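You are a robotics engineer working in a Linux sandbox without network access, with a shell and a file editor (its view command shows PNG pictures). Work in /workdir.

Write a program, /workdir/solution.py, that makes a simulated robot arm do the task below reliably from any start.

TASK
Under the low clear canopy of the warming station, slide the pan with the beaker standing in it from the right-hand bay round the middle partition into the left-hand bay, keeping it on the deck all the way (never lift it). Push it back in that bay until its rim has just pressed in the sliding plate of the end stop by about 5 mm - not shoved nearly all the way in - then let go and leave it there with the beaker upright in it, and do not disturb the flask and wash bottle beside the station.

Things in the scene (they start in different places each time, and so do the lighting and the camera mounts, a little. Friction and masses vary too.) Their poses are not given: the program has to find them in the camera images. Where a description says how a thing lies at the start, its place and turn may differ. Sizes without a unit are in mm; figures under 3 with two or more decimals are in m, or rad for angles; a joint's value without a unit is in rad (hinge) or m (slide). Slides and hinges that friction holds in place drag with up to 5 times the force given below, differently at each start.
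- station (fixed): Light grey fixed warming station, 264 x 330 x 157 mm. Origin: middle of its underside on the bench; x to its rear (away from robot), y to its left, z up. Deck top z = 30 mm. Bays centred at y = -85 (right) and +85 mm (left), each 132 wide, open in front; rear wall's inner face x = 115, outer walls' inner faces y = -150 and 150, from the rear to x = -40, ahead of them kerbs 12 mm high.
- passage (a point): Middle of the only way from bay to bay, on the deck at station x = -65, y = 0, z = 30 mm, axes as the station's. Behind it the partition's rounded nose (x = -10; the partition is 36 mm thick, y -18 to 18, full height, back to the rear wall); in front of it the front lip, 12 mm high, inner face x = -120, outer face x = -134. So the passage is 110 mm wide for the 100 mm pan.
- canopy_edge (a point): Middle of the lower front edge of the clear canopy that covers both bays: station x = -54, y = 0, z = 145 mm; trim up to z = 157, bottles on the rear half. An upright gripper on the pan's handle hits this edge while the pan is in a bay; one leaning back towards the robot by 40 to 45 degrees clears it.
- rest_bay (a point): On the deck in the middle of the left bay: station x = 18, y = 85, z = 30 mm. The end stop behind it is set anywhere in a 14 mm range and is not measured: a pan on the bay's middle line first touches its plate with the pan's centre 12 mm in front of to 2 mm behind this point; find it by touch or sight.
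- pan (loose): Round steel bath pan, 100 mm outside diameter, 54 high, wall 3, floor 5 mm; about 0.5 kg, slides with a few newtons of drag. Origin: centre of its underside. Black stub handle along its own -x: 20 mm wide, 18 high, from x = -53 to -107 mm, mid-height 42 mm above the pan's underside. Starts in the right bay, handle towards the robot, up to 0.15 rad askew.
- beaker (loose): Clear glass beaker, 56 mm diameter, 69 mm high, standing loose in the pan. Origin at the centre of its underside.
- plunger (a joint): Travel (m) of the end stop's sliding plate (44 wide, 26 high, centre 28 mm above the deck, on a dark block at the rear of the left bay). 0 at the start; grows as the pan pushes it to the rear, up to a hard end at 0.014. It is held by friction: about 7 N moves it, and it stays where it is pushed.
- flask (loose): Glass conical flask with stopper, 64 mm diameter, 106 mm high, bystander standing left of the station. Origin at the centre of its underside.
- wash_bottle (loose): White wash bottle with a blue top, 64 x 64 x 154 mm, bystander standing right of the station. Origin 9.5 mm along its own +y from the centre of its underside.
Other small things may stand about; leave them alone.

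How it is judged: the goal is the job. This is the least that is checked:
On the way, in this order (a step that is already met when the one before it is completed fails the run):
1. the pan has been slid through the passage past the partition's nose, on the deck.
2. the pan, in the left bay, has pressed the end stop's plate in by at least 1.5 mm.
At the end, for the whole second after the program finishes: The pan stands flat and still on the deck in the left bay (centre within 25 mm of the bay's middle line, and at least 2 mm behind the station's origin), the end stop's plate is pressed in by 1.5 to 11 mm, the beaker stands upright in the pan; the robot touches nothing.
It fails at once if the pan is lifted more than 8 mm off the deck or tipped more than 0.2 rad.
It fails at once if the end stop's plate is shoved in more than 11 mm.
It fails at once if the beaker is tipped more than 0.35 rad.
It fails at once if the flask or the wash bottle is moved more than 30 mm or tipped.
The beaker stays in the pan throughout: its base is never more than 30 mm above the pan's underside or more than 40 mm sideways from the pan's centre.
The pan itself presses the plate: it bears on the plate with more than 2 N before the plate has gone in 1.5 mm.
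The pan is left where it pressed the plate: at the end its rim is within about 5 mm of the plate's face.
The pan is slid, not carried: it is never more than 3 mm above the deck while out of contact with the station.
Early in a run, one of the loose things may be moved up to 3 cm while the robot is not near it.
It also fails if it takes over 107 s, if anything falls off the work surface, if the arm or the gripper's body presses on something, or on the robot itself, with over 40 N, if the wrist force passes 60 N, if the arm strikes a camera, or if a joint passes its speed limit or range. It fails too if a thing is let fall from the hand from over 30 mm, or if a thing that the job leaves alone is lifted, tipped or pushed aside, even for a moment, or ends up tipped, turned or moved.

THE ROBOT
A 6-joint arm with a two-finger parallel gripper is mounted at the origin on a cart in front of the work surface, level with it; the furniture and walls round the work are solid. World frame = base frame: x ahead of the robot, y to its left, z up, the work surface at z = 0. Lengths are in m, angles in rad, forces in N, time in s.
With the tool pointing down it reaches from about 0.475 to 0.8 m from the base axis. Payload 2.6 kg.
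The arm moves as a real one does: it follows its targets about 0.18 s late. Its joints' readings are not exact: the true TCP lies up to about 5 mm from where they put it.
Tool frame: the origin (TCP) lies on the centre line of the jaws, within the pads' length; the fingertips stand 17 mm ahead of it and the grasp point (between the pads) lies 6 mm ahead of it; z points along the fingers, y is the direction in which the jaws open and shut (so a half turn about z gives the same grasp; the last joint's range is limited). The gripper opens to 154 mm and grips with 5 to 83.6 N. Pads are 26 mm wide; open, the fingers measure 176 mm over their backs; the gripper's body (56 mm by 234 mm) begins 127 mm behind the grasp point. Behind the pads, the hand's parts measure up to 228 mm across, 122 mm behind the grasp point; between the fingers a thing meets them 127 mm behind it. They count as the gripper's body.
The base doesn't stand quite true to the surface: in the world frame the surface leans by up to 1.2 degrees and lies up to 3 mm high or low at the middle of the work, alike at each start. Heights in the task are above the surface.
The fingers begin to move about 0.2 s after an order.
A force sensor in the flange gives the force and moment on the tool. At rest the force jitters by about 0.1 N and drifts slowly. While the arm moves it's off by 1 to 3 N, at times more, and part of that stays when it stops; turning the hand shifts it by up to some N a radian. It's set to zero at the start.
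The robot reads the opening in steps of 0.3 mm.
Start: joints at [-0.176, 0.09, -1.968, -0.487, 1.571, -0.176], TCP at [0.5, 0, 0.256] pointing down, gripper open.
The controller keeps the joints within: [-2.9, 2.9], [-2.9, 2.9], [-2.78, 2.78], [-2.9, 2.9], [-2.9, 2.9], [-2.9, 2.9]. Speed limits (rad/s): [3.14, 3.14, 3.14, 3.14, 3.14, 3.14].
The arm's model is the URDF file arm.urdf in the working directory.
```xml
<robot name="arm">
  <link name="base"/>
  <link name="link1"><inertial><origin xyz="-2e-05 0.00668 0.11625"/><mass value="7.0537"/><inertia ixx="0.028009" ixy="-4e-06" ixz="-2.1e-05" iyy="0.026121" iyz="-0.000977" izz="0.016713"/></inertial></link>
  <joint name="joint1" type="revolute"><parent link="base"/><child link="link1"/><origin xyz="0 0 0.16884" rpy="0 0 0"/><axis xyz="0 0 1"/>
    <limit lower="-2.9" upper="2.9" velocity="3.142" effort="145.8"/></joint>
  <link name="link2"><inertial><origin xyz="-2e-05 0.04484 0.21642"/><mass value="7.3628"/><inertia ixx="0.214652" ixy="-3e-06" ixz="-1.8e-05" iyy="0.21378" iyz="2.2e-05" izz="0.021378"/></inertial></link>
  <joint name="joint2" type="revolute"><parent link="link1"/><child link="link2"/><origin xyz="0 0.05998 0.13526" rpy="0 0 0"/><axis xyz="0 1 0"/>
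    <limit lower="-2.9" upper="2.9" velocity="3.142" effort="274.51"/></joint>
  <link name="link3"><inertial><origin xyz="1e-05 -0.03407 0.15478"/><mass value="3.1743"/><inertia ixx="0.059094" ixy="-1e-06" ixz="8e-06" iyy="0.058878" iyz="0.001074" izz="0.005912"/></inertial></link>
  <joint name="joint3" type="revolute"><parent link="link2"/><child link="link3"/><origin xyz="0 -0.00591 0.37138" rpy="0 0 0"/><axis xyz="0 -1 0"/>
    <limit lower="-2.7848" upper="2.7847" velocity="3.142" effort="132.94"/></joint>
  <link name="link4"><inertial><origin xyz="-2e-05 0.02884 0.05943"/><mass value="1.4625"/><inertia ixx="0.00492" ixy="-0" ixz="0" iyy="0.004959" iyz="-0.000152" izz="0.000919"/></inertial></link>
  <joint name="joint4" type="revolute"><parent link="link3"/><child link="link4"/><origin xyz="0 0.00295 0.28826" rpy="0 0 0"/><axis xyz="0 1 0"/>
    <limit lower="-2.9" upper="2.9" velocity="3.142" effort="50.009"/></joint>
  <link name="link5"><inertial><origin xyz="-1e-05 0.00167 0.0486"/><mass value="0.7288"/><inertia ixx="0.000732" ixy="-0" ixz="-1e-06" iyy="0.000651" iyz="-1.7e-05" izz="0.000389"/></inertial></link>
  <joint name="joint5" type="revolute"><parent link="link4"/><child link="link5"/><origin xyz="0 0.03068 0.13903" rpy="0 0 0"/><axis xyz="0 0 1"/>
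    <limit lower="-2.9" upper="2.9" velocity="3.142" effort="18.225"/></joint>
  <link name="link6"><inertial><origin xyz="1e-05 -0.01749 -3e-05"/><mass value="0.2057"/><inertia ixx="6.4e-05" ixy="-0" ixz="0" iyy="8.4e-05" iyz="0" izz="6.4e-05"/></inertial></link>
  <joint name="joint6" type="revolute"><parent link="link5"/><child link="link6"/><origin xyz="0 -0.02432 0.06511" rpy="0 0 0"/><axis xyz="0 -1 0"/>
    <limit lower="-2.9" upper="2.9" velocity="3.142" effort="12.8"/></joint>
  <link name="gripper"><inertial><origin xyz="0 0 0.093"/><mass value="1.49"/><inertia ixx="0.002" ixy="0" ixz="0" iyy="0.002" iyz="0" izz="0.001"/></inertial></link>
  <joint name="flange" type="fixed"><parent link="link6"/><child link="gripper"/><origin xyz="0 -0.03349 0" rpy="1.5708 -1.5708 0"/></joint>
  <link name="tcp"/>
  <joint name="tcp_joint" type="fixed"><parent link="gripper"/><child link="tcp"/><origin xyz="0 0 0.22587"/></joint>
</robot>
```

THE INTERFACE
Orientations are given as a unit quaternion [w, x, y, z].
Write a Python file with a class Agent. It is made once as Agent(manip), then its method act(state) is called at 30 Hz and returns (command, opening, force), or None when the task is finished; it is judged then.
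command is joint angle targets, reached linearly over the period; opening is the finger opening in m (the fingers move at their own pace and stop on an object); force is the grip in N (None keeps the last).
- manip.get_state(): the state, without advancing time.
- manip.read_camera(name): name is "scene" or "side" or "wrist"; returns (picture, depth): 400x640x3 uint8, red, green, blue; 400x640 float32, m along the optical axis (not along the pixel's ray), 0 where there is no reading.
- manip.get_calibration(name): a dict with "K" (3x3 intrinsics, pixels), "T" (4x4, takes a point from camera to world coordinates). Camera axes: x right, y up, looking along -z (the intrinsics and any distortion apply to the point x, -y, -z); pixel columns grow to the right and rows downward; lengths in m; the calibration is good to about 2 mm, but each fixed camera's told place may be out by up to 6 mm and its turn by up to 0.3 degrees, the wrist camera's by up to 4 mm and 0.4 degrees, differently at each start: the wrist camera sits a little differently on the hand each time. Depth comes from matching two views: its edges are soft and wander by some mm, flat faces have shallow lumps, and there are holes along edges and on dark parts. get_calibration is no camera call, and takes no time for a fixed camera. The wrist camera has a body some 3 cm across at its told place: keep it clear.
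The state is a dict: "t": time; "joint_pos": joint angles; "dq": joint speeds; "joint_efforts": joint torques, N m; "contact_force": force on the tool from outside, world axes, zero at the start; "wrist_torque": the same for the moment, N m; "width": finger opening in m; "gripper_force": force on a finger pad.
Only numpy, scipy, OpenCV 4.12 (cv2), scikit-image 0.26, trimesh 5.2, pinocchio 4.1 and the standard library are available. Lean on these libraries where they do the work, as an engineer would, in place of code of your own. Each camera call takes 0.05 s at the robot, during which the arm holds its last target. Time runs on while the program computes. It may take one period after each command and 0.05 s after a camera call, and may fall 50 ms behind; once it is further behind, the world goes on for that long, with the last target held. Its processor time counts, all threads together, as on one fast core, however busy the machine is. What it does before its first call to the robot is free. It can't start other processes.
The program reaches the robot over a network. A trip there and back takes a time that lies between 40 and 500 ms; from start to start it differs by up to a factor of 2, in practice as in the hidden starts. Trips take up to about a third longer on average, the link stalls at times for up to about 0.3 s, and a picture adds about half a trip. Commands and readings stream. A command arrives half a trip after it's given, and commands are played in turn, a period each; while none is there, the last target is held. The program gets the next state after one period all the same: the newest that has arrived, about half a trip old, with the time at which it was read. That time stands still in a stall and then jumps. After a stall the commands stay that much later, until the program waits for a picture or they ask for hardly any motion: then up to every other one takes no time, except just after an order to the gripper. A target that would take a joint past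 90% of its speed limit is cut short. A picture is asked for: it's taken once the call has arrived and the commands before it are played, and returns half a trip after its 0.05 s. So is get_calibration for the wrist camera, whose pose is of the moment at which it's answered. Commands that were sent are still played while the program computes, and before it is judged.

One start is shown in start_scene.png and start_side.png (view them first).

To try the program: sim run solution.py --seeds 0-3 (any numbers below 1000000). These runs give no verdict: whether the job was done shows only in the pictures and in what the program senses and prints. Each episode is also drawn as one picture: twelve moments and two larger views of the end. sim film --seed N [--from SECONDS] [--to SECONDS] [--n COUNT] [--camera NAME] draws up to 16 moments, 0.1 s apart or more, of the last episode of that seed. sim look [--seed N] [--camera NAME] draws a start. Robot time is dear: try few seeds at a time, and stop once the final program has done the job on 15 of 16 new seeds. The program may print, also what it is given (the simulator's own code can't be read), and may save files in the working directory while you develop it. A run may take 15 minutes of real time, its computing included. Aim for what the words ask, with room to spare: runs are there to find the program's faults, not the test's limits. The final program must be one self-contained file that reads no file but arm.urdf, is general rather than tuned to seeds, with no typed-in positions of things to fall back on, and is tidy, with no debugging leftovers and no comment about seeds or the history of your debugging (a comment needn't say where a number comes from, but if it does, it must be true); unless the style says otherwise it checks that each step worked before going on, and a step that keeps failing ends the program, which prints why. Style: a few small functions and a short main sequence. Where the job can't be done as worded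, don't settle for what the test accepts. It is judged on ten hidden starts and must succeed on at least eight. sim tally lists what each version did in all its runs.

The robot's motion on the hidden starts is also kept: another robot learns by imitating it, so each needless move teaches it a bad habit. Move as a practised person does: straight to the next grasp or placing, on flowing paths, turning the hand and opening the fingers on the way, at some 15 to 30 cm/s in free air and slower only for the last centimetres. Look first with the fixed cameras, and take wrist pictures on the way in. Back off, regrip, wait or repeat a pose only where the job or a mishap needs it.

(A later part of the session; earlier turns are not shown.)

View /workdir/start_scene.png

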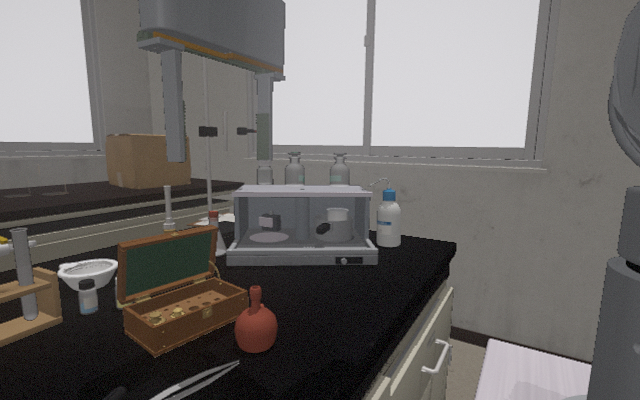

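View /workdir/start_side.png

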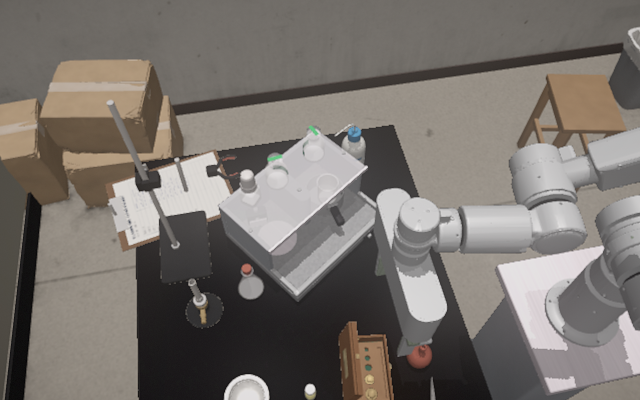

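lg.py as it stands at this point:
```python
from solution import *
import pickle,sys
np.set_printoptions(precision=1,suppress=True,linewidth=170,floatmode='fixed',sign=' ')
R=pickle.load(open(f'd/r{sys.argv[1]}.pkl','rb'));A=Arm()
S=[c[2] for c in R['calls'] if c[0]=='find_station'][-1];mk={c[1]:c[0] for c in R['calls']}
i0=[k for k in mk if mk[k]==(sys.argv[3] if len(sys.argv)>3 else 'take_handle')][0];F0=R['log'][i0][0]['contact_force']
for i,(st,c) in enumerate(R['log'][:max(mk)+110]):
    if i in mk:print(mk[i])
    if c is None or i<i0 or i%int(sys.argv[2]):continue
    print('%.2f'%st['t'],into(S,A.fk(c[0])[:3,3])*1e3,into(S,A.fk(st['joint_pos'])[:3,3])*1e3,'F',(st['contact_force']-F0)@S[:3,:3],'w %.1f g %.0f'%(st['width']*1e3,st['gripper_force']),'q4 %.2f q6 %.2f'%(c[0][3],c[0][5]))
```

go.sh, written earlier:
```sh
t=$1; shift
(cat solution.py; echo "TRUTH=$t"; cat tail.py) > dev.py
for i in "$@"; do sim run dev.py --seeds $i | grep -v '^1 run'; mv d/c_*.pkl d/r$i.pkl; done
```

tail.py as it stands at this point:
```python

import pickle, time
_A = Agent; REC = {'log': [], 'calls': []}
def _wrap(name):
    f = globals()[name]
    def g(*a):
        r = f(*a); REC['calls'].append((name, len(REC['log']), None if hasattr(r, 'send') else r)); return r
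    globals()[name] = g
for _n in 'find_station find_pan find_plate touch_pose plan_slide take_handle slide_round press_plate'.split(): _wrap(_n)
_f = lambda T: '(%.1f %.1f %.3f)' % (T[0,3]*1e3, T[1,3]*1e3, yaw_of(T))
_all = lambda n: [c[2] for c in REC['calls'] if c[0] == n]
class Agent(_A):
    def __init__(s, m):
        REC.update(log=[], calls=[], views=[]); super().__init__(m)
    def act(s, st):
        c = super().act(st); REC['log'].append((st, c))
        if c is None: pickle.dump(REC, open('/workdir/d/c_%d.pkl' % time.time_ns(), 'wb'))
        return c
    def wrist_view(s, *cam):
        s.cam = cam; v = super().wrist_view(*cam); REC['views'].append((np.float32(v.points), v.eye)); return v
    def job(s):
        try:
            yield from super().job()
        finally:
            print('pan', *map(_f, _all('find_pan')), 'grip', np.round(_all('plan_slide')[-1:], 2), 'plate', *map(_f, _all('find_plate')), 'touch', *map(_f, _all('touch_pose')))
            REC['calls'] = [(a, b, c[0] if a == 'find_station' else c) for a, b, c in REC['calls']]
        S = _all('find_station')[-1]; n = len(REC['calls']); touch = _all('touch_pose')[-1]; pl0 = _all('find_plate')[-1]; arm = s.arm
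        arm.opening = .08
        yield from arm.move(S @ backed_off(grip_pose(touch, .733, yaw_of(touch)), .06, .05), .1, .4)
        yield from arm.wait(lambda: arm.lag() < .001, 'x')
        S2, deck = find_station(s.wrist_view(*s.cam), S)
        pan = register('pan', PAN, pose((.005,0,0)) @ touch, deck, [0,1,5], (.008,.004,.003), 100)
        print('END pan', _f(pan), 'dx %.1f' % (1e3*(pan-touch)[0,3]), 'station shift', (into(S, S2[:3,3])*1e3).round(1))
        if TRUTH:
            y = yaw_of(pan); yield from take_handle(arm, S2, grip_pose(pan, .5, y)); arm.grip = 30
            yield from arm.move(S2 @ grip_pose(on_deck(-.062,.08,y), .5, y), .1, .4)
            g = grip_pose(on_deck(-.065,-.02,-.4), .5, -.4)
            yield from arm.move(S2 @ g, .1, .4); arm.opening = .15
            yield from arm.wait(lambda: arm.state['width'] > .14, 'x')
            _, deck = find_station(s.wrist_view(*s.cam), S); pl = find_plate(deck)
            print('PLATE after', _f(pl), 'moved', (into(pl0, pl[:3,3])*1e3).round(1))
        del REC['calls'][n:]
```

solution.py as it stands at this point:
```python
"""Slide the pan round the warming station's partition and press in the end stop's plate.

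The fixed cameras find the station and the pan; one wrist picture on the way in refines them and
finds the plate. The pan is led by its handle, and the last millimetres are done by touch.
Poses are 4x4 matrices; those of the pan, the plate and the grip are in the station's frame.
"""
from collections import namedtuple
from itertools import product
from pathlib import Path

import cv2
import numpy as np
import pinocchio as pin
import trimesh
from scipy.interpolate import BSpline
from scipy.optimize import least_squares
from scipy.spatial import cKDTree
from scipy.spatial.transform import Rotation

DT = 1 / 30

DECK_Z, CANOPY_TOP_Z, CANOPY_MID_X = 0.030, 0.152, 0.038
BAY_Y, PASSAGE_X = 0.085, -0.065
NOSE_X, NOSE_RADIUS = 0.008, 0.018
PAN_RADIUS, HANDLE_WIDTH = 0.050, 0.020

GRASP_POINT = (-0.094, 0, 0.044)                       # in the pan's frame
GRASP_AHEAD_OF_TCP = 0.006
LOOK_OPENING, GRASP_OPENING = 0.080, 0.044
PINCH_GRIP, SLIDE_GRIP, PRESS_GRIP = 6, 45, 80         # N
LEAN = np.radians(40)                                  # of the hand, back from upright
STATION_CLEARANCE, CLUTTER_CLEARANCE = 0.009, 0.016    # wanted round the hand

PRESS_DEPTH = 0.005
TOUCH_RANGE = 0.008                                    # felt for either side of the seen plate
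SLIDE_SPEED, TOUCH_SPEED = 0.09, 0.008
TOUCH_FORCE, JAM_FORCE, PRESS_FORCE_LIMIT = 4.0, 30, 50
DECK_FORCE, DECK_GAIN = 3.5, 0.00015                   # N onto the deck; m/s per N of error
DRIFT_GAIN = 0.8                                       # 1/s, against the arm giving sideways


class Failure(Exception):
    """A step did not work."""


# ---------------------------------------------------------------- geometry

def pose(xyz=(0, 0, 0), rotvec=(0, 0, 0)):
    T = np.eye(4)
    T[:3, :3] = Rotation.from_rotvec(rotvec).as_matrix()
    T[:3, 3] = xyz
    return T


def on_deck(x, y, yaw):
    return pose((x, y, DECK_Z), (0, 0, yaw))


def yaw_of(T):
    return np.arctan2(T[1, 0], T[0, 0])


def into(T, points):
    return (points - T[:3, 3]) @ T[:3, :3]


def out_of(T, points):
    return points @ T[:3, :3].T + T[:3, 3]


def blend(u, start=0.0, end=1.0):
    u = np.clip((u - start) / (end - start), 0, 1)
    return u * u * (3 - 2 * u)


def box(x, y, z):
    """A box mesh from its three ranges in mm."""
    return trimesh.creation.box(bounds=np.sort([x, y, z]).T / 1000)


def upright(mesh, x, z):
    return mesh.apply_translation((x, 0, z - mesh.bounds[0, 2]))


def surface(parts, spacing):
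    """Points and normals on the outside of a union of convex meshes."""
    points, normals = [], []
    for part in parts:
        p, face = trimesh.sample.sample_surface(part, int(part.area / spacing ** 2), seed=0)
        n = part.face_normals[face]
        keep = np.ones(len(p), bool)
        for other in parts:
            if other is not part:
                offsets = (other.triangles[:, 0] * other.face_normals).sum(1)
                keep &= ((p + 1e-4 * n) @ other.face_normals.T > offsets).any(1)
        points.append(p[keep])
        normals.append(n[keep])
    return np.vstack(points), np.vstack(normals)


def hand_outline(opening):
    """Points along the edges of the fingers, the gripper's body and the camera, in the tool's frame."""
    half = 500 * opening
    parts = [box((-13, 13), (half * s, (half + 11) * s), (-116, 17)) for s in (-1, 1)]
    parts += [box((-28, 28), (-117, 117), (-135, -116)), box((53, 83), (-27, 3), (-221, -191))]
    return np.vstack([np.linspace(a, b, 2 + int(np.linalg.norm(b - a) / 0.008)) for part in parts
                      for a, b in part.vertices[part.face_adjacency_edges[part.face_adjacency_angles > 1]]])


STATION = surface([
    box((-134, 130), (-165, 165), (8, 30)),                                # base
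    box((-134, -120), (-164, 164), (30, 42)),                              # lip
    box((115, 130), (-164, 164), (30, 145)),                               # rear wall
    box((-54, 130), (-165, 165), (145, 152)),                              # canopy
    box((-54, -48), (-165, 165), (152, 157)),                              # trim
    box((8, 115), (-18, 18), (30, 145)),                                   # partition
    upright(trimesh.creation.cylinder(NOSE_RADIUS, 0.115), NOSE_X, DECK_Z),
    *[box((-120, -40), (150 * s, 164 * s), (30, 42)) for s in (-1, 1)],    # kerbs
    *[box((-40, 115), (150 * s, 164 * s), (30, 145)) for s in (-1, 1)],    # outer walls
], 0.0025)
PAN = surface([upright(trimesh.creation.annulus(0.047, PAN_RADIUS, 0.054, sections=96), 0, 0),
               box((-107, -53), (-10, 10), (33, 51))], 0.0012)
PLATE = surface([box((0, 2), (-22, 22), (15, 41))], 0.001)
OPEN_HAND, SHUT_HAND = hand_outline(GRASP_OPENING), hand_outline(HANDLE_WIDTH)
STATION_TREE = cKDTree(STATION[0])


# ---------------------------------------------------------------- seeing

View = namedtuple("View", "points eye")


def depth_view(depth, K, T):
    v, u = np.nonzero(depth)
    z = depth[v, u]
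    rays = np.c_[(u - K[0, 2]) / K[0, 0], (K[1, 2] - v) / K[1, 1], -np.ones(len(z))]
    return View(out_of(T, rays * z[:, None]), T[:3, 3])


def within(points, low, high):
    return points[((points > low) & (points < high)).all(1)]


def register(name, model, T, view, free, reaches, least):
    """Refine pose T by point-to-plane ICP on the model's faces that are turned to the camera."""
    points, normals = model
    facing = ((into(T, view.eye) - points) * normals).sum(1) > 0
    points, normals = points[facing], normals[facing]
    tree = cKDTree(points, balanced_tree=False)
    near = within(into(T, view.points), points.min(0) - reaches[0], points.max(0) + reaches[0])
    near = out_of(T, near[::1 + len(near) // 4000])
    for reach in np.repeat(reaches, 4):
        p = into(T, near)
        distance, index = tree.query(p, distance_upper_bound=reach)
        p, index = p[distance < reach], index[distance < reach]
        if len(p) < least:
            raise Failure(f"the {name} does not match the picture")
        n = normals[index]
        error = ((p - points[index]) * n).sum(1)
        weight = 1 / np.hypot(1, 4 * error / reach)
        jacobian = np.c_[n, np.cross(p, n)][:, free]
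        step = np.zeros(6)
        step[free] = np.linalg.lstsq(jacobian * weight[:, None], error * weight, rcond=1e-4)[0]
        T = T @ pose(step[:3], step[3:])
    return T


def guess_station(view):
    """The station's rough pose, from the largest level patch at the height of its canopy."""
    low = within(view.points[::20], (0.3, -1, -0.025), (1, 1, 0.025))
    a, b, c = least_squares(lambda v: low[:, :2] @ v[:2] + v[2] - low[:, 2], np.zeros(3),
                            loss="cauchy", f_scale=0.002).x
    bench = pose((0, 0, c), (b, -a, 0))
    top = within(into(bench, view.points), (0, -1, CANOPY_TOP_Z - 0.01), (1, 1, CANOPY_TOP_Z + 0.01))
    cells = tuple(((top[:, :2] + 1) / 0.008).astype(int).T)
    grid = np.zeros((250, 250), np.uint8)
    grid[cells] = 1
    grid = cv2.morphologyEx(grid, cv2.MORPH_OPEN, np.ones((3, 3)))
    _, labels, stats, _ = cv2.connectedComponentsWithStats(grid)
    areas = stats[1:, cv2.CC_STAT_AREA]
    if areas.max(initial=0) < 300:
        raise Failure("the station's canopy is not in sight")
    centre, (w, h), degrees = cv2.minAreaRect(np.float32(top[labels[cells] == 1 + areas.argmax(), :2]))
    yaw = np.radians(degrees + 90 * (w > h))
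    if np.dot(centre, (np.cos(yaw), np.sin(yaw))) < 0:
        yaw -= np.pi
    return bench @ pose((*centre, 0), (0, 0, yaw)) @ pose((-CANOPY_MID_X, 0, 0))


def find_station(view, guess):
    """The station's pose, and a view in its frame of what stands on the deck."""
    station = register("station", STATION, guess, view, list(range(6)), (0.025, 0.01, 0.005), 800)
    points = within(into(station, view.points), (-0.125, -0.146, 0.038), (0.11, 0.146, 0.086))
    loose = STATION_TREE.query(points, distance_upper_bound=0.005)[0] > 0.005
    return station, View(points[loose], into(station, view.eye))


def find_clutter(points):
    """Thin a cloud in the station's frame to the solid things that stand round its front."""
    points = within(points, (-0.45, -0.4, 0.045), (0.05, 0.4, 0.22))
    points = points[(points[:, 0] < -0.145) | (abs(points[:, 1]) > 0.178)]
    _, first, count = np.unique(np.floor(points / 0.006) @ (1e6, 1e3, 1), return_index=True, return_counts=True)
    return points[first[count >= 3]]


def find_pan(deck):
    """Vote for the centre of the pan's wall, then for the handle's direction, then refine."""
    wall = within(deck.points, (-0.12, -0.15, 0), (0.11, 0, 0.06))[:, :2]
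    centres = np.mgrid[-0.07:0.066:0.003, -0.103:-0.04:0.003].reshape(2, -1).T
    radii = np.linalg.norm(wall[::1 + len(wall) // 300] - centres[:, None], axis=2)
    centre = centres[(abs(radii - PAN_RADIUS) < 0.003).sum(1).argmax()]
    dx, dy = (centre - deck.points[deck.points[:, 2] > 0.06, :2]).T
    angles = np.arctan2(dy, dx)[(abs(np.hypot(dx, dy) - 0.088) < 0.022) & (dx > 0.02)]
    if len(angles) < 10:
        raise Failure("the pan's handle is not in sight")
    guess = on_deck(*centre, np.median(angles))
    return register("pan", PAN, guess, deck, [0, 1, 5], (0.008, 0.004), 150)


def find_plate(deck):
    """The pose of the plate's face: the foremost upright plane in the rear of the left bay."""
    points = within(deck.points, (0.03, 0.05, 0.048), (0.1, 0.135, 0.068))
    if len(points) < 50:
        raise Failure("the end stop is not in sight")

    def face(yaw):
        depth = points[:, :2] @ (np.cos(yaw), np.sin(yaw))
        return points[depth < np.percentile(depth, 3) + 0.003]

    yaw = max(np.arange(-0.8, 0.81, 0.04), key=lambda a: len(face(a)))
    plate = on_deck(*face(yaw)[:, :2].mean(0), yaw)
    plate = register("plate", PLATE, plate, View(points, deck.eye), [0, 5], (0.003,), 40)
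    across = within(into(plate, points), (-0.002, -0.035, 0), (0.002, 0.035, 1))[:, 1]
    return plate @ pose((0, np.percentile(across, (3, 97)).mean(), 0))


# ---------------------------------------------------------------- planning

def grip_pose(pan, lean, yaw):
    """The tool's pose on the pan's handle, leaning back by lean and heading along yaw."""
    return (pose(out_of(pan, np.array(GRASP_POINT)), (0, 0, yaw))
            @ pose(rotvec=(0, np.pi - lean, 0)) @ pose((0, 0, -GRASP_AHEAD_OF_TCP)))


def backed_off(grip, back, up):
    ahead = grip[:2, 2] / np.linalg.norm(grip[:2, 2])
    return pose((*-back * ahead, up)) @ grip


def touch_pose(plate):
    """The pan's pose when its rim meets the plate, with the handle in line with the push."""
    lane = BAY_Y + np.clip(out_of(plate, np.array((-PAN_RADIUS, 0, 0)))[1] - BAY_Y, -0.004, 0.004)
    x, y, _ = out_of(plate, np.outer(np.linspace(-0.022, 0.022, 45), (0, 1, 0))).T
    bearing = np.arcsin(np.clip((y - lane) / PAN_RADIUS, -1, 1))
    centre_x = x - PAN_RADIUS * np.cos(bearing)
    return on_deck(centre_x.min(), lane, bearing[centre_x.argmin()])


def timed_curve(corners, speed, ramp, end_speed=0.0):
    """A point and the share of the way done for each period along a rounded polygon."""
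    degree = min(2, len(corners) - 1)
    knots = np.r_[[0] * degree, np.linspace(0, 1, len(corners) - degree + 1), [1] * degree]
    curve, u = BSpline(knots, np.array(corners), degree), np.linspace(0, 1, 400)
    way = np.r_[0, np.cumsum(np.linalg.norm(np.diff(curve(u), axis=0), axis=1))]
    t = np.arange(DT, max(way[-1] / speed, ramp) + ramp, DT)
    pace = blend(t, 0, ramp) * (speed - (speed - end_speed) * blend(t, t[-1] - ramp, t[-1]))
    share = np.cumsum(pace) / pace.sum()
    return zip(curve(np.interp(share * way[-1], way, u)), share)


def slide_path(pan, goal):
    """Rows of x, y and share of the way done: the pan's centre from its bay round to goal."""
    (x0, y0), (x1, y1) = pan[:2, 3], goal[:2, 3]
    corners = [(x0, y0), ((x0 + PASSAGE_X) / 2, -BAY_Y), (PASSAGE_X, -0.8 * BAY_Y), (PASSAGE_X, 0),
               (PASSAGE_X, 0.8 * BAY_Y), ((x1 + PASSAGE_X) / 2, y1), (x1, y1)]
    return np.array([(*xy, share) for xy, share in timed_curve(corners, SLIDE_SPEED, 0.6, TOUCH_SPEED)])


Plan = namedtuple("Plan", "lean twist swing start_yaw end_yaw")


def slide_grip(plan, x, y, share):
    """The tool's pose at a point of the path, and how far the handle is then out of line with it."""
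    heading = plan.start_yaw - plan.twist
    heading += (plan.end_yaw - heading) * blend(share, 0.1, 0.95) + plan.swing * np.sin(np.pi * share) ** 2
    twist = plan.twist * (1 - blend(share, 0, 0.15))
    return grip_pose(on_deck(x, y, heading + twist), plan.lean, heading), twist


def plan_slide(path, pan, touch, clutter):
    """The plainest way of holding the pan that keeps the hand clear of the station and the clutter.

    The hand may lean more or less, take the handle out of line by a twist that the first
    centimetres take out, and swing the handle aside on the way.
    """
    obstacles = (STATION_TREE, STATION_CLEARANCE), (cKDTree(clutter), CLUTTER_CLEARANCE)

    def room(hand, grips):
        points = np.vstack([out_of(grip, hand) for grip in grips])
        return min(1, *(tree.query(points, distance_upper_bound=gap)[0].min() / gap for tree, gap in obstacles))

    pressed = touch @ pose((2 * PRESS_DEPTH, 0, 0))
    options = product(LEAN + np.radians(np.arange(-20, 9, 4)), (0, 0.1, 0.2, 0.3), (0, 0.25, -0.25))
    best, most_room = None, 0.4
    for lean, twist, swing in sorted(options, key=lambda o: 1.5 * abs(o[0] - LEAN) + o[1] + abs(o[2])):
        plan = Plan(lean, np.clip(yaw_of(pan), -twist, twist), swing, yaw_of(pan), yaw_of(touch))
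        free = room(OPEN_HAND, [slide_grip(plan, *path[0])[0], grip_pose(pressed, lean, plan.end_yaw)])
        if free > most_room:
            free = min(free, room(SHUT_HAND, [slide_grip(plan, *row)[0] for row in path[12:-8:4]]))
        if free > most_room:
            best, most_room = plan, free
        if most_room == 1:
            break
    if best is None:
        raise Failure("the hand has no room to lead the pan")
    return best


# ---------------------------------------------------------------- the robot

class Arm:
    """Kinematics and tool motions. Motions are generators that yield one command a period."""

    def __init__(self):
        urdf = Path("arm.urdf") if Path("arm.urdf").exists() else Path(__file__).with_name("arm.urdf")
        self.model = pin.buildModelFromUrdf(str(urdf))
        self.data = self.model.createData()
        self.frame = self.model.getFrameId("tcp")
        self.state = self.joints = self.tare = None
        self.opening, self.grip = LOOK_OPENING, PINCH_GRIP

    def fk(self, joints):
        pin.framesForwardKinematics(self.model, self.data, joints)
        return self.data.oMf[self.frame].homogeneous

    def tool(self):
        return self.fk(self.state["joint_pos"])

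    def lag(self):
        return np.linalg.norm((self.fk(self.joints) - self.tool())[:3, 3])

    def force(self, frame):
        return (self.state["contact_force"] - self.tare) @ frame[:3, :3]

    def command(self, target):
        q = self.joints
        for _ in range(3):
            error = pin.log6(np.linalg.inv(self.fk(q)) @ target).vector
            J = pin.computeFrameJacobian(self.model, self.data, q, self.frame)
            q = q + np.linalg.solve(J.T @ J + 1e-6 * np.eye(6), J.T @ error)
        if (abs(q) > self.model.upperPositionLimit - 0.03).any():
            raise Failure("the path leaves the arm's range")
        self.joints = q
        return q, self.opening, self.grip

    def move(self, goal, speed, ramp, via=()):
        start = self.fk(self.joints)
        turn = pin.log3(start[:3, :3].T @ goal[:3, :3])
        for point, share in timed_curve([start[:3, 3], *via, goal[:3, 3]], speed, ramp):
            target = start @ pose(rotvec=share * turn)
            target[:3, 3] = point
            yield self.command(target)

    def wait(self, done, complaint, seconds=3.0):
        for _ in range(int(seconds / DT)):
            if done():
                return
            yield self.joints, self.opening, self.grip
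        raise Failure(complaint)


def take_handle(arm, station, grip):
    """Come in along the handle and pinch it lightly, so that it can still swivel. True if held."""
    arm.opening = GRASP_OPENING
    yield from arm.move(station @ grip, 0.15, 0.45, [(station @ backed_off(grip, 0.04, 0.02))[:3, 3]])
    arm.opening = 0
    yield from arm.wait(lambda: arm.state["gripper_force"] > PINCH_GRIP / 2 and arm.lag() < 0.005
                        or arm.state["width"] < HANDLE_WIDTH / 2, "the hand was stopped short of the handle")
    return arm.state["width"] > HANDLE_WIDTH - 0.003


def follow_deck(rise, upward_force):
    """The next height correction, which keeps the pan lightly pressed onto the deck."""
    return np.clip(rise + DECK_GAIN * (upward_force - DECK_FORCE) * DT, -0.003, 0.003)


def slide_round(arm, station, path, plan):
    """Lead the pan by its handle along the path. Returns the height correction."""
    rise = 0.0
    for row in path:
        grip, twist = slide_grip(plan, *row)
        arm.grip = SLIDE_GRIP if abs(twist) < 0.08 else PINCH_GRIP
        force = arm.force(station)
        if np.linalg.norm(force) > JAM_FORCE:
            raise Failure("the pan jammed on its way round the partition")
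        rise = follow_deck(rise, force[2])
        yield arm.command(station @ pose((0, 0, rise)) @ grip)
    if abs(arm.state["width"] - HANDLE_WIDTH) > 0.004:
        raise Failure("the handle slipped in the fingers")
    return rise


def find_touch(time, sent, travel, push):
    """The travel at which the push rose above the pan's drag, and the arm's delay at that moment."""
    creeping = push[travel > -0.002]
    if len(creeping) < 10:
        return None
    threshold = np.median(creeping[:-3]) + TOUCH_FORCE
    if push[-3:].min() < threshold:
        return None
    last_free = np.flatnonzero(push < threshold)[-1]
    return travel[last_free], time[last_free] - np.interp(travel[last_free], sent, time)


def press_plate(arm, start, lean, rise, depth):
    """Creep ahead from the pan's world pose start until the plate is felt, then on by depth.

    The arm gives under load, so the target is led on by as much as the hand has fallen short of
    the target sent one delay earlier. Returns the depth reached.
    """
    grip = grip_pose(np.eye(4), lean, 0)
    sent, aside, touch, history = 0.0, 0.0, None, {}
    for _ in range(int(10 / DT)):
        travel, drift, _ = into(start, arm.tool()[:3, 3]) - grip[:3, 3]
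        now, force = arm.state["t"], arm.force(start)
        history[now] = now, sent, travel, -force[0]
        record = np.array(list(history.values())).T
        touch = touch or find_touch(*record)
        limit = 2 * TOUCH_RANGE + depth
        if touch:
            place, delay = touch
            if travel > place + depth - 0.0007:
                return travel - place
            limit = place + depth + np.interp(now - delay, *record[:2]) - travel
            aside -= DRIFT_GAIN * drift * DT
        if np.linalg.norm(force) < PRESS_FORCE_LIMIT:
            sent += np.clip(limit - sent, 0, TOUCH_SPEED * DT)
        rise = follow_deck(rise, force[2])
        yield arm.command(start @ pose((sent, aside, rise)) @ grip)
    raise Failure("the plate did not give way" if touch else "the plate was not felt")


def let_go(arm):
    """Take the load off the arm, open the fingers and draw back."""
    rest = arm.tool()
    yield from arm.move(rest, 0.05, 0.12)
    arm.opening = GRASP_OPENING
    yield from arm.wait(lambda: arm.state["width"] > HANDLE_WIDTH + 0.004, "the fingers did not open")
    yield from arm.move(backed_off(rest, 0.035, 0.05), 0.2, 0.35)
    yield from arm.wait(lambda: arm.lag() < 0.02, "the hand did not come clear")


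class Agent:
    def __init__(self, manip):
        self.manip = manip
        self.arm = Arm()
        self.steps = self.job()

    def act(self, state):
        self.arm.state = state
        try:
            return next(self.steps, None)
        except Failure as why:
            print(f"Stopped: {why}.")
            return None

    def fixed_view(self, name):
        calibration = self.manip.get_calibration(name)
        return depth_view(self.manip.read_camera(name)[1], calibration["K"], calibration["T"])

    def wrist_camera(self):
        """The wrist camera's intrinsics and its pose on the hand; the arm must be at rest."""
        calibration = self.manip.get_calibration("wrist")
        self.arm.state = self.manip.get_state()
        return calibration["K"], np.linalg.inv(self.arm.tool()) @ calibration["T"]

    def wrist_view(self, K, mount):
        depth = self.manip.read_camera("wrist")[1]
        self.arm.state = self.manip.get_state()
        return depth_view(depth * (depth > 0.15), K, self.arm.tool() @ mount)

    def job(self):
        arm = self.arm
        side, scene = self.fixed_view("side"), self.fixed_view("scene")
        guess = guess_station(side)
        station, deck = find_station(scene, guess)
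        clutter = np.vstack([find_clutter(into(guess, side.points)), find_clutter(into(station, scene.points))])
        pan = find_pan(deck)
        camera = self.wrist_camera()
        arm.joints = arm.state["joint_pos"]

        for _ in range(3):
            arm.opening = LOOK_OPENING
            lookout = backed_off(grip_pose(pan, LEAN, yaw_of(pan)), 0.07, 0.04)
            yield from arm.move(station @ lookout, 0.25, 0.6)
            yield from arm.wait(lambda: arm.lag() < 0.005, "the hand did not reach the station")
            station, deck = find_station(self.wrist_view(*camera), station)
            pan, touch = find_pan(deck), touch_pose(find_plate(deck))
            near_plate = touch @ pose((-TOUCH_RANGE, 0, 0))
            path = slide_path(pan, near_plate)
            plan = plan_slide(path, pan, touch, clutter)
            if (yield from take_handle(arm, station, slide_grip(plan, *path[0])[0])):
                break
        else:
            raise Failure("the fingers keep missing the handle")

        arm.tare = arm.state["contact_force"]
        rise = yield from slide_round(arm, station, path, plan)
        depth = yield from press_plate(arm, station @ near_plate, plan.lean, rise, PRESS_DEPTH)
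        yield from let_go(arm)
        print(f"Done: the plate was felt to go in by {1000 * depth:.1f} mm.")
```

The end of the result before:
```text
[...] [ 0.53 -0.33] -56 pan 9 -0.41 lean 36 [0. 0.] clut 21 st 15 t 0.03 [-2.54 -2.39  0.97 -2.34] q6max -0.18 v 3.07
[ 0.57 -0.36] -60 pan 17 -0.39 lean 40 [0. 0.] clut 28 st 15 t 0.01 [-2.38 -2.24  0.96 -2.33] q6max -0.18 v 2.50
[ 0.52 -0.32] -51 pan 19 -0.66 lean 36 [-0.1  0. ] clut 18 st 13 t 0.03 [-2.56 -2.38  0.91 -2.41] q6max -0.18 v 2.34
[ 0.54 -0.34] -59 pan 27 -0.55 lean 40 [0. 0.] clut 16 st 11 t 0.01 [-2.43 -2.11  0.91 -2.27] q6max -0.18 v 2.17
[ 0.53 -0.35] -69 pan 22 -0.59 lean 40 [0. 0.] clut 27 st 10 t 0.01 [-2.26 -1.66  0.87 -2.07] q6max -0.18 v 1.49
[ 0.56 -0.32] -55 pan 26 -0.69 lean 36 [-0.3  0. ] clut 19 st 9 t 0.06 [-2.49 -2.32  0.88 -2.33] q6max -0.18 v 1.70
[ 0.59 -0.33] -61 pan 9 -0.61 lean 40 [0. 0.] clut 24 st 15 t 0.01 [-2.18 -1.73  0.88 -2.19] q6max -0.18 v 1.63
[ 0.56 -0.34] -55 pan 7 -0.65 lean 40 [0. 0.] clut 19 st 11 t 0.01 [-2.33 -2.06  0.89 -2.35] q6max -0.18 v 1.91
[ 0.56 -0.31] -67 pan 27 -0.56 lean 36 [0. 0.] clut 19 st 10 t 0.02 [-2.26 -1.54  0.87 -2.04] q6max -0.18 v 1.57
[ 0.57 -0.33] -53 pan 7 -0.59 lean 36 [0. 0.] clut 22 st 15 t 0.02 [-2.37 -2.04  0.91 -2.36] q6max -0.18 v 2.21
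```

```bash
cd /workdir; python3 - <<'E'
s=open('solution.py').read()
i=s.index('    def move(');j=s.index('    def wait(')
s=s[:i]+'''    def move(self, goal, speed, ramp, via=()):
        """Move and turn the tool to goal, more slowly than asked if a joint would run too fast."""
        start, track = self.fk(self.joints), [self.joints]
        turn = pin.log3(start[:3, :3].T @ goal[:3, :3])
        for point, share in timed_curve([start[:3, 3], *via, goal[:3, 3]], speed, ramp):
            target = start @ pose(rotvec=share * turn)
            target[:3, 3] = point
            track.append(self.ik(target, track[-1]))
        stretch = max(1, abs(np.diff(track, axis=0)).max() / (JOINT_SPEED * DT))
        curve = make_interp_spline(np.linspace(0, 1, len(track)), track, k=1)
        for joints in curve(np.linspace(0, 1, int(stretch * len(track))))[1:]:
            yield self.send(joints)

'''+s[j:]
s=s.replace('''    def command(self, target):
        q = self.joints
''','''    def ik(self, target, q):
''').replace('''        self.joints = q
        return q, self.opening, self.grip
''','''        return q

    def send(self, joints):
        self.joints = joints
        return joints, self.opening, self.grip

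    def command(self, target):
        return self.send(self.ik(target, self.joints))
''').replace('yield self.joints, self.opening, self.grip','yield self.send(self.joints)').replace('import BSpline','import BSpline, make_interp_spline').replace('DT = 1 / 30\n','DT = 1 / 30\nJOINT_SPEED = 1.6\n')
open('solution.py','w').write(s)
E
cat > sm.py <<'E'
from solution import *
import pickle,sys
np.set_printoptions(precision=1,suppress=True,linewidth=200,floatmode='fixed')
A=Arm()
for k in sys.argv[1:]:
    R=pickle.load(open(f'd/r{k}.pkl','rb'));c={x[0]:x for x in R['calls']};S=c['find_station'][2];L=R['log']
    if 'slide_round' not in c: print(k,'no slide');continue
    h=c['take_handle'][1];a=c['slide_round'][1];b=c['press_plate'][1] if 'press_plate' in c else len(L)
    F=np.array([(s['contact_force']-L[a][0]['contact_force'])@S[:3,:3] for s,_ in L]);T=[np.linalg.inv(S)@A.fk(s['joint_pos']) for s,_ in L]
    g=np.linalg.inv(grip_pose(np.eye(4),c['plan_slide'][2][0],0));P=np.array([(t@g)[:3,3] for t in T])*1e3;Z=np.array([t[2,3] for t in T])*1e3;Z-=Z[a]
    m=a+np.argmin(abs(P[a:b+20,1]));e=b+15
    print(k,'appr %.1f'%np.linalg.norm(F[h:a]-F[h],axis=1).max(),'slide Fmin',F[a:e].min(0),'max',F[a:e].max(0),'dz',np.r_[Z[a:b+100].min(),Z[a:e].max()],'x@0 %.1f'%P[m,0],'| press',F[e+np.argmin(F[e:e+200,0])],'t %.1f %.1f'%(L[a][0]['t'],L[min(b,len(L)-1)][0]['t']))
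E
sed -i "s/c\[0\] if a == 'find_station' else c)/c[0] if a == 'find_station' else tuple(c) if a == 'plan_slide' else c)/" tail.py
bash go.sh 0 5 1 2 4; python3 sm.py 5 1 2 4
```

```text
seed 5: ran (27.27 s, 0.47 s of it while the program computed)
  peaks (forces smoothed over 0.04 s; joint_speed as a share of its limit): {'wrist_N': 25.71, 'joint_speed': 0.5}
  printed:
    Done: the plate was felt to go in by 4.3 mm.
    pan (7.4 -75.3 -0.611) (7.8 -76.8 -0.604) grip [[ 0.35 -0.1   0.   -0.6  -0.2 ]] plate (60.7 97.7 -0.542) touch (0.4 89.0 -0.205)
    END pan (6.9 91.7 -0.204) dx 6.5 station shift [-0.4 -1.5  0.7]
seed 5 drawn, picture: /workdir/pics/film_15_5.png
seed 1: ran (18.85 s, 0.35 s of it while the program computed)
  peaks (forces smoothed over 0.04 s; joint_speed as a share of its limit): {'wrist_N': 22.02, 'joint_speed': 0.49}
  printed:
    Done: the plate was felt to go in by 4.3 mm.
    pan (16.5 -92.6 -0.531) (16.6 -93.4 -0.525) grip [[ 0.7   0.    0.   -0.52 -0.21]] plate (63.6 97.7 -0.535) touch (3.5 89.0 -0.206)
    END pan (9.9 87.4 -0.210) dx 6.4 station shift [ 1.8 -0.1  1.5]
seed 1 drawn, picture: /workdir/pics/film_16_1.png
seed 2: ran (20.8 s, 0.29 s of it while the program computed)
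  peaks (forces smoothed over 0.04 s; joint_speed as a share of its limit): {'wrist_N': 22.84, 'joint_speed': 0.41}
  printed:
    Done: the plate was felt to go in by 4.3 mm.
    pan (11.4 -81.8 -0.643) (11.9 -82.3 -0.646) grip [[ 0.7  -0.1   0.   -0.65 -0.21]] plate (67.9 97.9 -0.523) touch (8.0 89.0 -0.205)
    END pan (14.8 89.9 -0.223) dx 6.8 station shift [0.3 1.5 0.5]
seed 2 drawn, picture: /workdir/pics/film_17_2.png
seed 4: ran (22.71 s, 0.33 s of it while the program computed)
  peaks (forces smoothed over 0.04 s; joint_speed as a share of its limit): {'wrist_N': 21.72, 'joint_speed': 0.41}
  printed:
    Done: the plate was felt to go in by 4.3 mm.
    pan (22.4 -84.4 -0.553) (22.6 -85.1 -0.528) grip [[ 0.7   0.    0.   -0.53 -0.2 ]] plate (68.5 98.0 -0.544) touch (8.1 89.0 -0.197)
    END pan (14.6 92.4 -0.190) dx 6.5 station shift [ 1.4 -1.2  1.9]
seed 4 drawn, picture: /workdir/pics/film_18_4.png
5 appr 4.4 slide Fmin [-2.3 -3.2 -5.4] max [3.5 2.8 8.3] dz [-0.7  1.1] x@0 -63.9 | press [-18.0  -2.7  16.6] t 7.1 10.6
1 appr 2.5 slide Fmin [-5.0 -4.5 -1.7] max [4.0 1.8 9.7] dz [-0.6  1.1] x@0 -65.6 | press [-21.1  -1.1  14.8] t 6.4 10.1
2 appr 2.7 slide Fmin [-1.8 -3.8 -1.5] max [5.4 3.6 7.5] dz [-2.1  0.0] x@0 -65.3 | press [-18.0   0.0  13.5] t 7.1 10.6
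4 appr 2.5 slide Fmin [-4.5 -3.8 -1.1] max [3.9 2.0 9.7] dz [-0.3  1.1] x@0 -64.3 | press [-19.0   0.5  14.1] t 6.9 10.8
```

```bash
cd /workdir; python3 lg.py 5 5 slide_round;  python3 lg.py 1 3 press_plate
```

View /workdir/pics/film_15_5.png

```text
find_pan
take_handle
slide_round
7.16 [-71.5 -22.5  79.6] [-72.8 -22.6  79.2] F [ 0.3  0.0 -0.7] w 22.2 g 6 q4 -1.31 q6 -1.93
7.37 [-74.5 -23.3  79.5] [-72.5 -22.6  79.2] F [-0.3  1.0  0.1] w 22.2 g 6 q4 -1.32 q6 -1.93
7.50 [-84.0 -26.4  79.4] [-72.3 -22.8  79.2] F [-0.3  1.5  0.2] w 22.2 g 6 q4 -1.34 q6 -1.92
7.60 [-100.1  -31.8   79.4] [-72.2 -22.9  79.2] F [-0.5  1.4 -0.2] w 22.2 g 6 q4 -1.37 q6 -1.91
7.84 [-116.7  -34.2   79.3] [-71.8 -22.9  79.2] F [-0.2  0.8 -1.4] w 22.2 g 6 q4 -1.39 q6 -1.89
7.97 [-131.6  -31.2   79.1] [-71.7 -22.8  79.2] F [-0.4  0.9 -1.6] w 22.2 g 6 q4 -1.40 q6 -1.87
8.09 [-143.3  -22.7   79.0] [-71.7 -23.3  79.4] F [ 1.9  0.5 -3.0] w 21.2 g 43 q4 -1.39 q6 -1.86
8.38 [-149.6  -10.5   78.9] [-91.5 -31.2  78.7] F [ 2.8  1.2 -1.5] w 19.9 g 45 q4 -1.38 q6 -1.86
8.56 [-152.3    2.2   78.8] [-108.5  -33.4   78.8] F [ 1.2  2.6 -0.7] w 19.9 g 45 q4 -1.36 q6 -1.86
8.68 [-153.4   14.9   78.7] [-117.0  -33.7   78.9] F [ 3.0  0.9 -1.5] w 19.9 g 45 q4 -1.35 q6 -1.87
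8.85 [-154.4   27.3   78.5] [-129.4  -31.5   78.9] F [ 2.8 -0.4 -0.9] w 19.9 g 45 q4 -1.34 q6 -1.89
8.99 [-155.4   39.7   78.4] [-139.5  -25.2   79.0] F [ 1.7 -1.1 -1.5] w 19.9 g 45 q4 -1.33 q6 -1.90
9.22 [-156.4   52.0   78.3] [-150.3  -11.3   79.4] F [ 1.1 -0.8 -3.5] w 19.9 g 45 q4 -1.32 q6 -1.92
9.28 [-157.1   64.5   78.1] [-151.9   -5.3   80.3] F [ 0.6 -0.3 -5.0] w 19.9 g 45 q4 -1.31 q6 -1.94
9.52 [-156.5   77.1   77.9] [-153.1   12.5   79.7] F [ 1.8 -0.3 -4.6] w 19.9 g 45 q4 -1.29 q6 -1.95
9.70 [-153.1   89.5   77.7] [-153.5   25.9   79.3] F [ 1.1  0.2 -3.0] w 19.9 g 45 q4 -1.27 q6 -1.97
9.87 [-144.8  100.0   77.6] [-154.5   38.4   79.2] F [ 1.2 -1.0 -1.8] w 19.9 g 45 q4 -1.25 q6 -1.99
10.03 [-132.0  106.2   77.5] [-155.4   50.9   79.0] F [ 1.5 -1.7 -0.4] w 19.9 g 45 q4 -1.24 q6 -2.01
10.15 [-118.2  109.1   77.4] [-155.9   59.7   78.9] F [ 1.9 -1.2  0.2] w 19.9 g 45 q4 -1.23 q6 -2.03
10.39 [-107.8  110.0   77.3] [-155.2   78.1   78.7] F [ 1.4 -2.2  3.2] w 19.9 g 45 q4 -1.22 q6 -2.05
10.54 [-102.9  110.2   77.3] [-152.0   89.4   78.6] F [ 0.8 -2.1  4.9] w 19.9 g 45 q4 -1.22 q6 -2.05
press_plate
10.60 [-101.2  110.1   77.4] [-149.8   93.5   78.6] F [-0.4 -2.5  5.4] w 19.9 g 45 q4 -1.22 q6 -2.06
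10.77 [-99.9 109.9  77.4] [-142.7  104.4   78.5] F [-0.1 -2.1  6.5] w 19.9 g 45 q4 -1.22 q6 -2.06
11.02 [-98.6 109.6  77.5] [-126.5  114.5   78.7] F [-1.4 -0.9  8.0] w 19.9 g 45 q4 -1.21 q6 -2.06
11.18 [-97.3 109.3  77.6] [-115.8  116.2   78.8] F [-1.2  0.5  6.6] w 19.9 g 45 q4 -1.21 q6 -2.06
11.29 [-96.0 109.0  77.7] [-111.4  116.6   78.8] F [-2.1  0.3  7.1] w 19.9 g 45 q4 -1.21 q6 -2.07
11.46 [-94.7 108.8  77.8] [-108.0  116.8   78.8] F [-1.9  0.1  7.6] w 19.9 g 45 q4 -1.21 q6 -2.07
11.58 [-93.4 108.5  77.9] [-106.8  116.8   78.8] F [-2.0  0.8  7.3] w 19.9 g 45 q4 -1.21 q6 -2.07
11.84 [-92.1 108.2  78.0] [-104.9  116.7   78.9] F [-1.8  0.2  7.1] w 19.9 g 45 q4 -1.21 q6 -2.07
11.97 [-90.8 108.0  78.1] [-103.9  116.5   78.9] F [-2.0  0.9  7.3] w 19.9 g 45 q4 -1.21 q6 -2.07
12.14 [-89.5 107.7  78.2] [-102.7  116.2   78.9] F [-1.5  0.9  6.7] w 19.9 g 45 q4 -1.21 q6 -2.08
12.34 [-88.2 107.4  78.3] [-101.1  115.9   78.9] F [-1.5  0.4  6.3] w 19.9 g 45 q4 -1.21 q6 -2.08
12.55 [-86.9 107.1  78.3] [-99.6 115.5  78.9] F [-1.3  0.5  5.7] w 19.9 g 45 q4 -1.21 q6 -2.08
12.70 [-85.6 106.9  78.4] [-98.4 115.3  79.0] F [-1.1  0.7  6.2] w 19.9 g 45 q4 -1.21 q6 -2.08
12.87 [-84.3 106.6  78.5] [-97.1 114.9  79.0] F [-1.5  1.0  6.3] w 19.9 g 45 q4 -1.21 q6 -2.08
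12.98 [-83.0 106.3  78.5] [-96.2 114.7  79.0] F [-1.4  1.0  6.1] w 19.9 g 45 q4 -1.21 q6 -2.09
13.18 [-81.7 106.1  78.6] [-94.7 114.4  79.0] F [-0.8  0.7  5.0] w 19.9 g 45 q4 -1.21 q6 -2.09
13.35 [-80.9 105.9  78.6] [-93.4 114.1  79.0] F [-0.7  1.2  5.2] w 19.9 g 45 q4 -1.21 q6 -2.09
13.54 [-80.9 105.9  78.7] [-92.7 114.1  79.0] F [-4.9 -0.9  7.7] w 19.9 g 45 q4 -1.21 q6 -2.09
13.72 [-81.0 105.4  78.9] [-92.4 114.5  78.9] F [-9.1 -2.3 11.0] w 19.9 g 45 q4 -1.21 q6 -2.09
13.85 [-81.2 104.6  79.1] [-92.3 114.7  78.9] F [-12.5  -2.7  13.5] w 19.9 g 45 q4 -1.21 q6 -2.09
14.02 [-81.4 103.8  79.4] [-92.1 115.1  78.8] F [-15.7  -2.9  16.3] w 19.9 g 45 q4 -1.21 q6 -2.09
14.20 [-81.6 102.8  79.7] [-91.8 115.4  78.7] F [-16.0  -2.5  15.5] w 19.9 g 45 q4 -1.21 q6 -2.09
find_pan
take_handle
slide_round
press_plate
10.13 [-99.3 110.5  79.0] [-123.0  114.8   79.8] F [ 0.4  0.1  0.7] w 19.9 g 45 q4 -1.92 q6 -2.34
10.23 [-98.6 110.4  79.1] [-116.1  115.9   79.8] F [-0.1 -0.4  0.4] w 19.9 g 45 q4 -1.92 q6 -2.34
10.32 [-97.8 110.2  79.2] [-111.1  116.4   79.8] F [ 0.4 -0.2  0.8] w 19.9 g 45 q4 -1.92 q6 -2.34
10.43 [-97.0 110.0  79.2] [-107.4  116.6   79.8] F [-0.3  0.2  0.5] w 19.9 g 45 q4 -1.92 q6 -2.34
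10.55 [-96.2 109.9  79.3] [-104.9  116.7   79.9] F [-0.6  0.4 -0.3] w 19.9 g 45 q4 -1.92 q6 -2.34
10.62 [-95.4 109.7  79.4] [-104.1  116.8   79.9] F [ 0.0  0.6 -0.8] w 19.9 g 45 q4 -1.92 q6 -2.34
10.76 [-94.6 109.6  79.5] [-103.0  116.8   79.9] F [-0.3  0.2 -0.7] w 19.9 g 45 q4 -1.91 q6 -2.35
10.86 [-93.9 109.4  79.5] [-102.3  116.7   79.9] F [-0.4  1.2 -0.1] w 19.9 g 45 q4 -1.91 q6 -2.35
10.94 [-93.1 109.2  79.6] [-101.7  116.7   79.9] F [-0.3  1.0 -0.5] w 19.9 g 45 q4 -1.91 q6 -2.35
11.04 [-92.3 109.1  79.7] [-101.0  116.6   79.9] F [-0.3  1.0 -0.9] w 19.9 g 45 q4 -1.91 q6 -2.35
11.14 [-91.5 108.9  79.7] [-100.2  116.4   79.9] F [-0.2  1.1 -1.5] w 19.9 g 45 q4 -1.91 q6 -2.35
11.24 [-90.7 108.7  79.8] [-99.5 116.3  79.9] F [-0.2  0.5 -1.4] w 19.9 g 45 q4 -1.91 q6 -2.35
11.32 [-89.9 108.6  79.9] [-98.9 116.2  79.9] F [ 0.1  0.8 -1.2] w 19.9 g 45 q4 -1.91 q6 -2.35
11.43 [-89.2 108.4  79.9] [-98.1 116.0  79.9] F [ 0.3  1.1 -1.3] w 19.9 g 45 q4 -1.91 q6 -2.35
11.52 [-88.4 108.2  80.0] [-97.4 115.9  79.9] F [ 0.6  1.0 -1.1] w 19.9 g 45 q4 -1.91 q6 -2.36
11.59 [-87.6 108.1  80.0] [-96.9 115.8  79.9] F [ 0.1  0.8 -1.4] w 19.9 g 45 q4 -1.91 q6 -2.36
11.69 [-86.8 107.9  80.1] [-96.1 115.6  80.0] F [ 0.2  0.5 -2.1] w 19.9 g 45 q4 -1.91 q6 -2.36
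11.86 [-86.0 107.7  80.1] [-93.9 114.1  79.9] F [ 1.3  1.9 -1.9] w 19.9 g 45 q4 -1.91 q6 -2.36
11.96 [-85.2 107.6  80.2] [-91.8 111.8  79.9] F [ 1.6  2.4 -1.5] w 19.9 g 45 q4 -1.91 q6 -2.36
12.05 [-84.5 107.4  80.2] [-90.3 110.4  79.9] F [ 1.6  2.0 -1.7] w 19.9 g 45 q4 -1.91 q6 -2.36
12.12 [-83.7 107.3  80.3] [-89.3 109.4  79.9] F [ 1.3  2.3 -2.2] w 19.9 g 45 q4 -1.91 q6 -2.36
12.15 [-82.9 107.1  80.3] [-89.0 109.2  79.9] F [-2.0  1.8 -0.3] w 19.9 g 45 q4 -1.90 q6 -2.36
12.25 [-82.4 107.0  80.4] [-88.9 109.3  79.9] F [-7.8  1.5  2.0] w 19.9 g 45 q4 -1.90 q6 -2.36
12.42 [-82.4 106.9  80.6] [-88.6 109.6  79.9] F [-14.8  -0.1   5.8] w 19.9 g 45 q4 -1.90 q6 -2.36
12.52 [-82.4 106.8  80.7] [-88.1 109.6  79.9] F [-16.2   0.1   6.6] w 19.9 g 45 q4 -1.90 q6 -2.37
12.65 [-82.5 106.6  80.9] [-87.1 109.6  79.9] F [-16.5   0.7   6.3] w 19.9 g 45 q4 -1.90 q6 -2.37
12.72 [-82.4 106.5  81.1] [-86.6 109.5  79.9] F [-16.2   0.3   5.9] w 19.9 g 45 q4 -1.90 q6 -2.37
12.82 [-82.2 106.3  81.3] [-85.8 109.4  79.9] F [-16.3   0.6   5.5] w 19.9 g 45 q4 -1.90 q6 -2.37
12.93 [-81.4 106.0  81.4] [-85.3 109.3  79.9] F [-15.5   1.1   4.9] w 19.9 g 45 q4 -1.90 q6 -2.37
13.06 [-81.2 105.8  81.6] [-85.2 109.3  79.9] F [-15.5   1.1   5.1] w 19.9 g 45 q4 -1.90 q6 -2.37
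13.12 [-81.3 105.7  81.6] [-85.2 109.3  79.9] F [-15.4   1.5   5.1] w 19.9 g 45 q4 -1.90 q6 -2.37
13.20 [-81.3 105.6  81.6] [-85.1 109.2  79.9] F [-15.3   1.0   5.3] w 19.9 g 45 q4 -1.90 q6 -2.37
13.34 [-81.3 105.5  81.6] [-85.0 109.1  79.9] F [-15.6   1.9   5.5] w 19.9 g 45 q4 -1.90 q6 -2.37
13.43 [-81.3 105.3  81.6] [-84.8 109.0  79.9] F [-15.0   2.2   5.5] w 19.9 g 45 q4 -1.91 q6 -2.37
13.53 [-83.0 107.1  80.8] [-84.5 108.7  79.9] F [-15.0   2.8   5.6] w 19.9 g 45 q4 -1.91 q6 -2.37
13.62 [-84.7 108.9  79.9] [-84.4 108.6  79.9] F [-14.8   3.0   5.7] w 19.9 g 45 q4 -1.91 q6 -2.36
```

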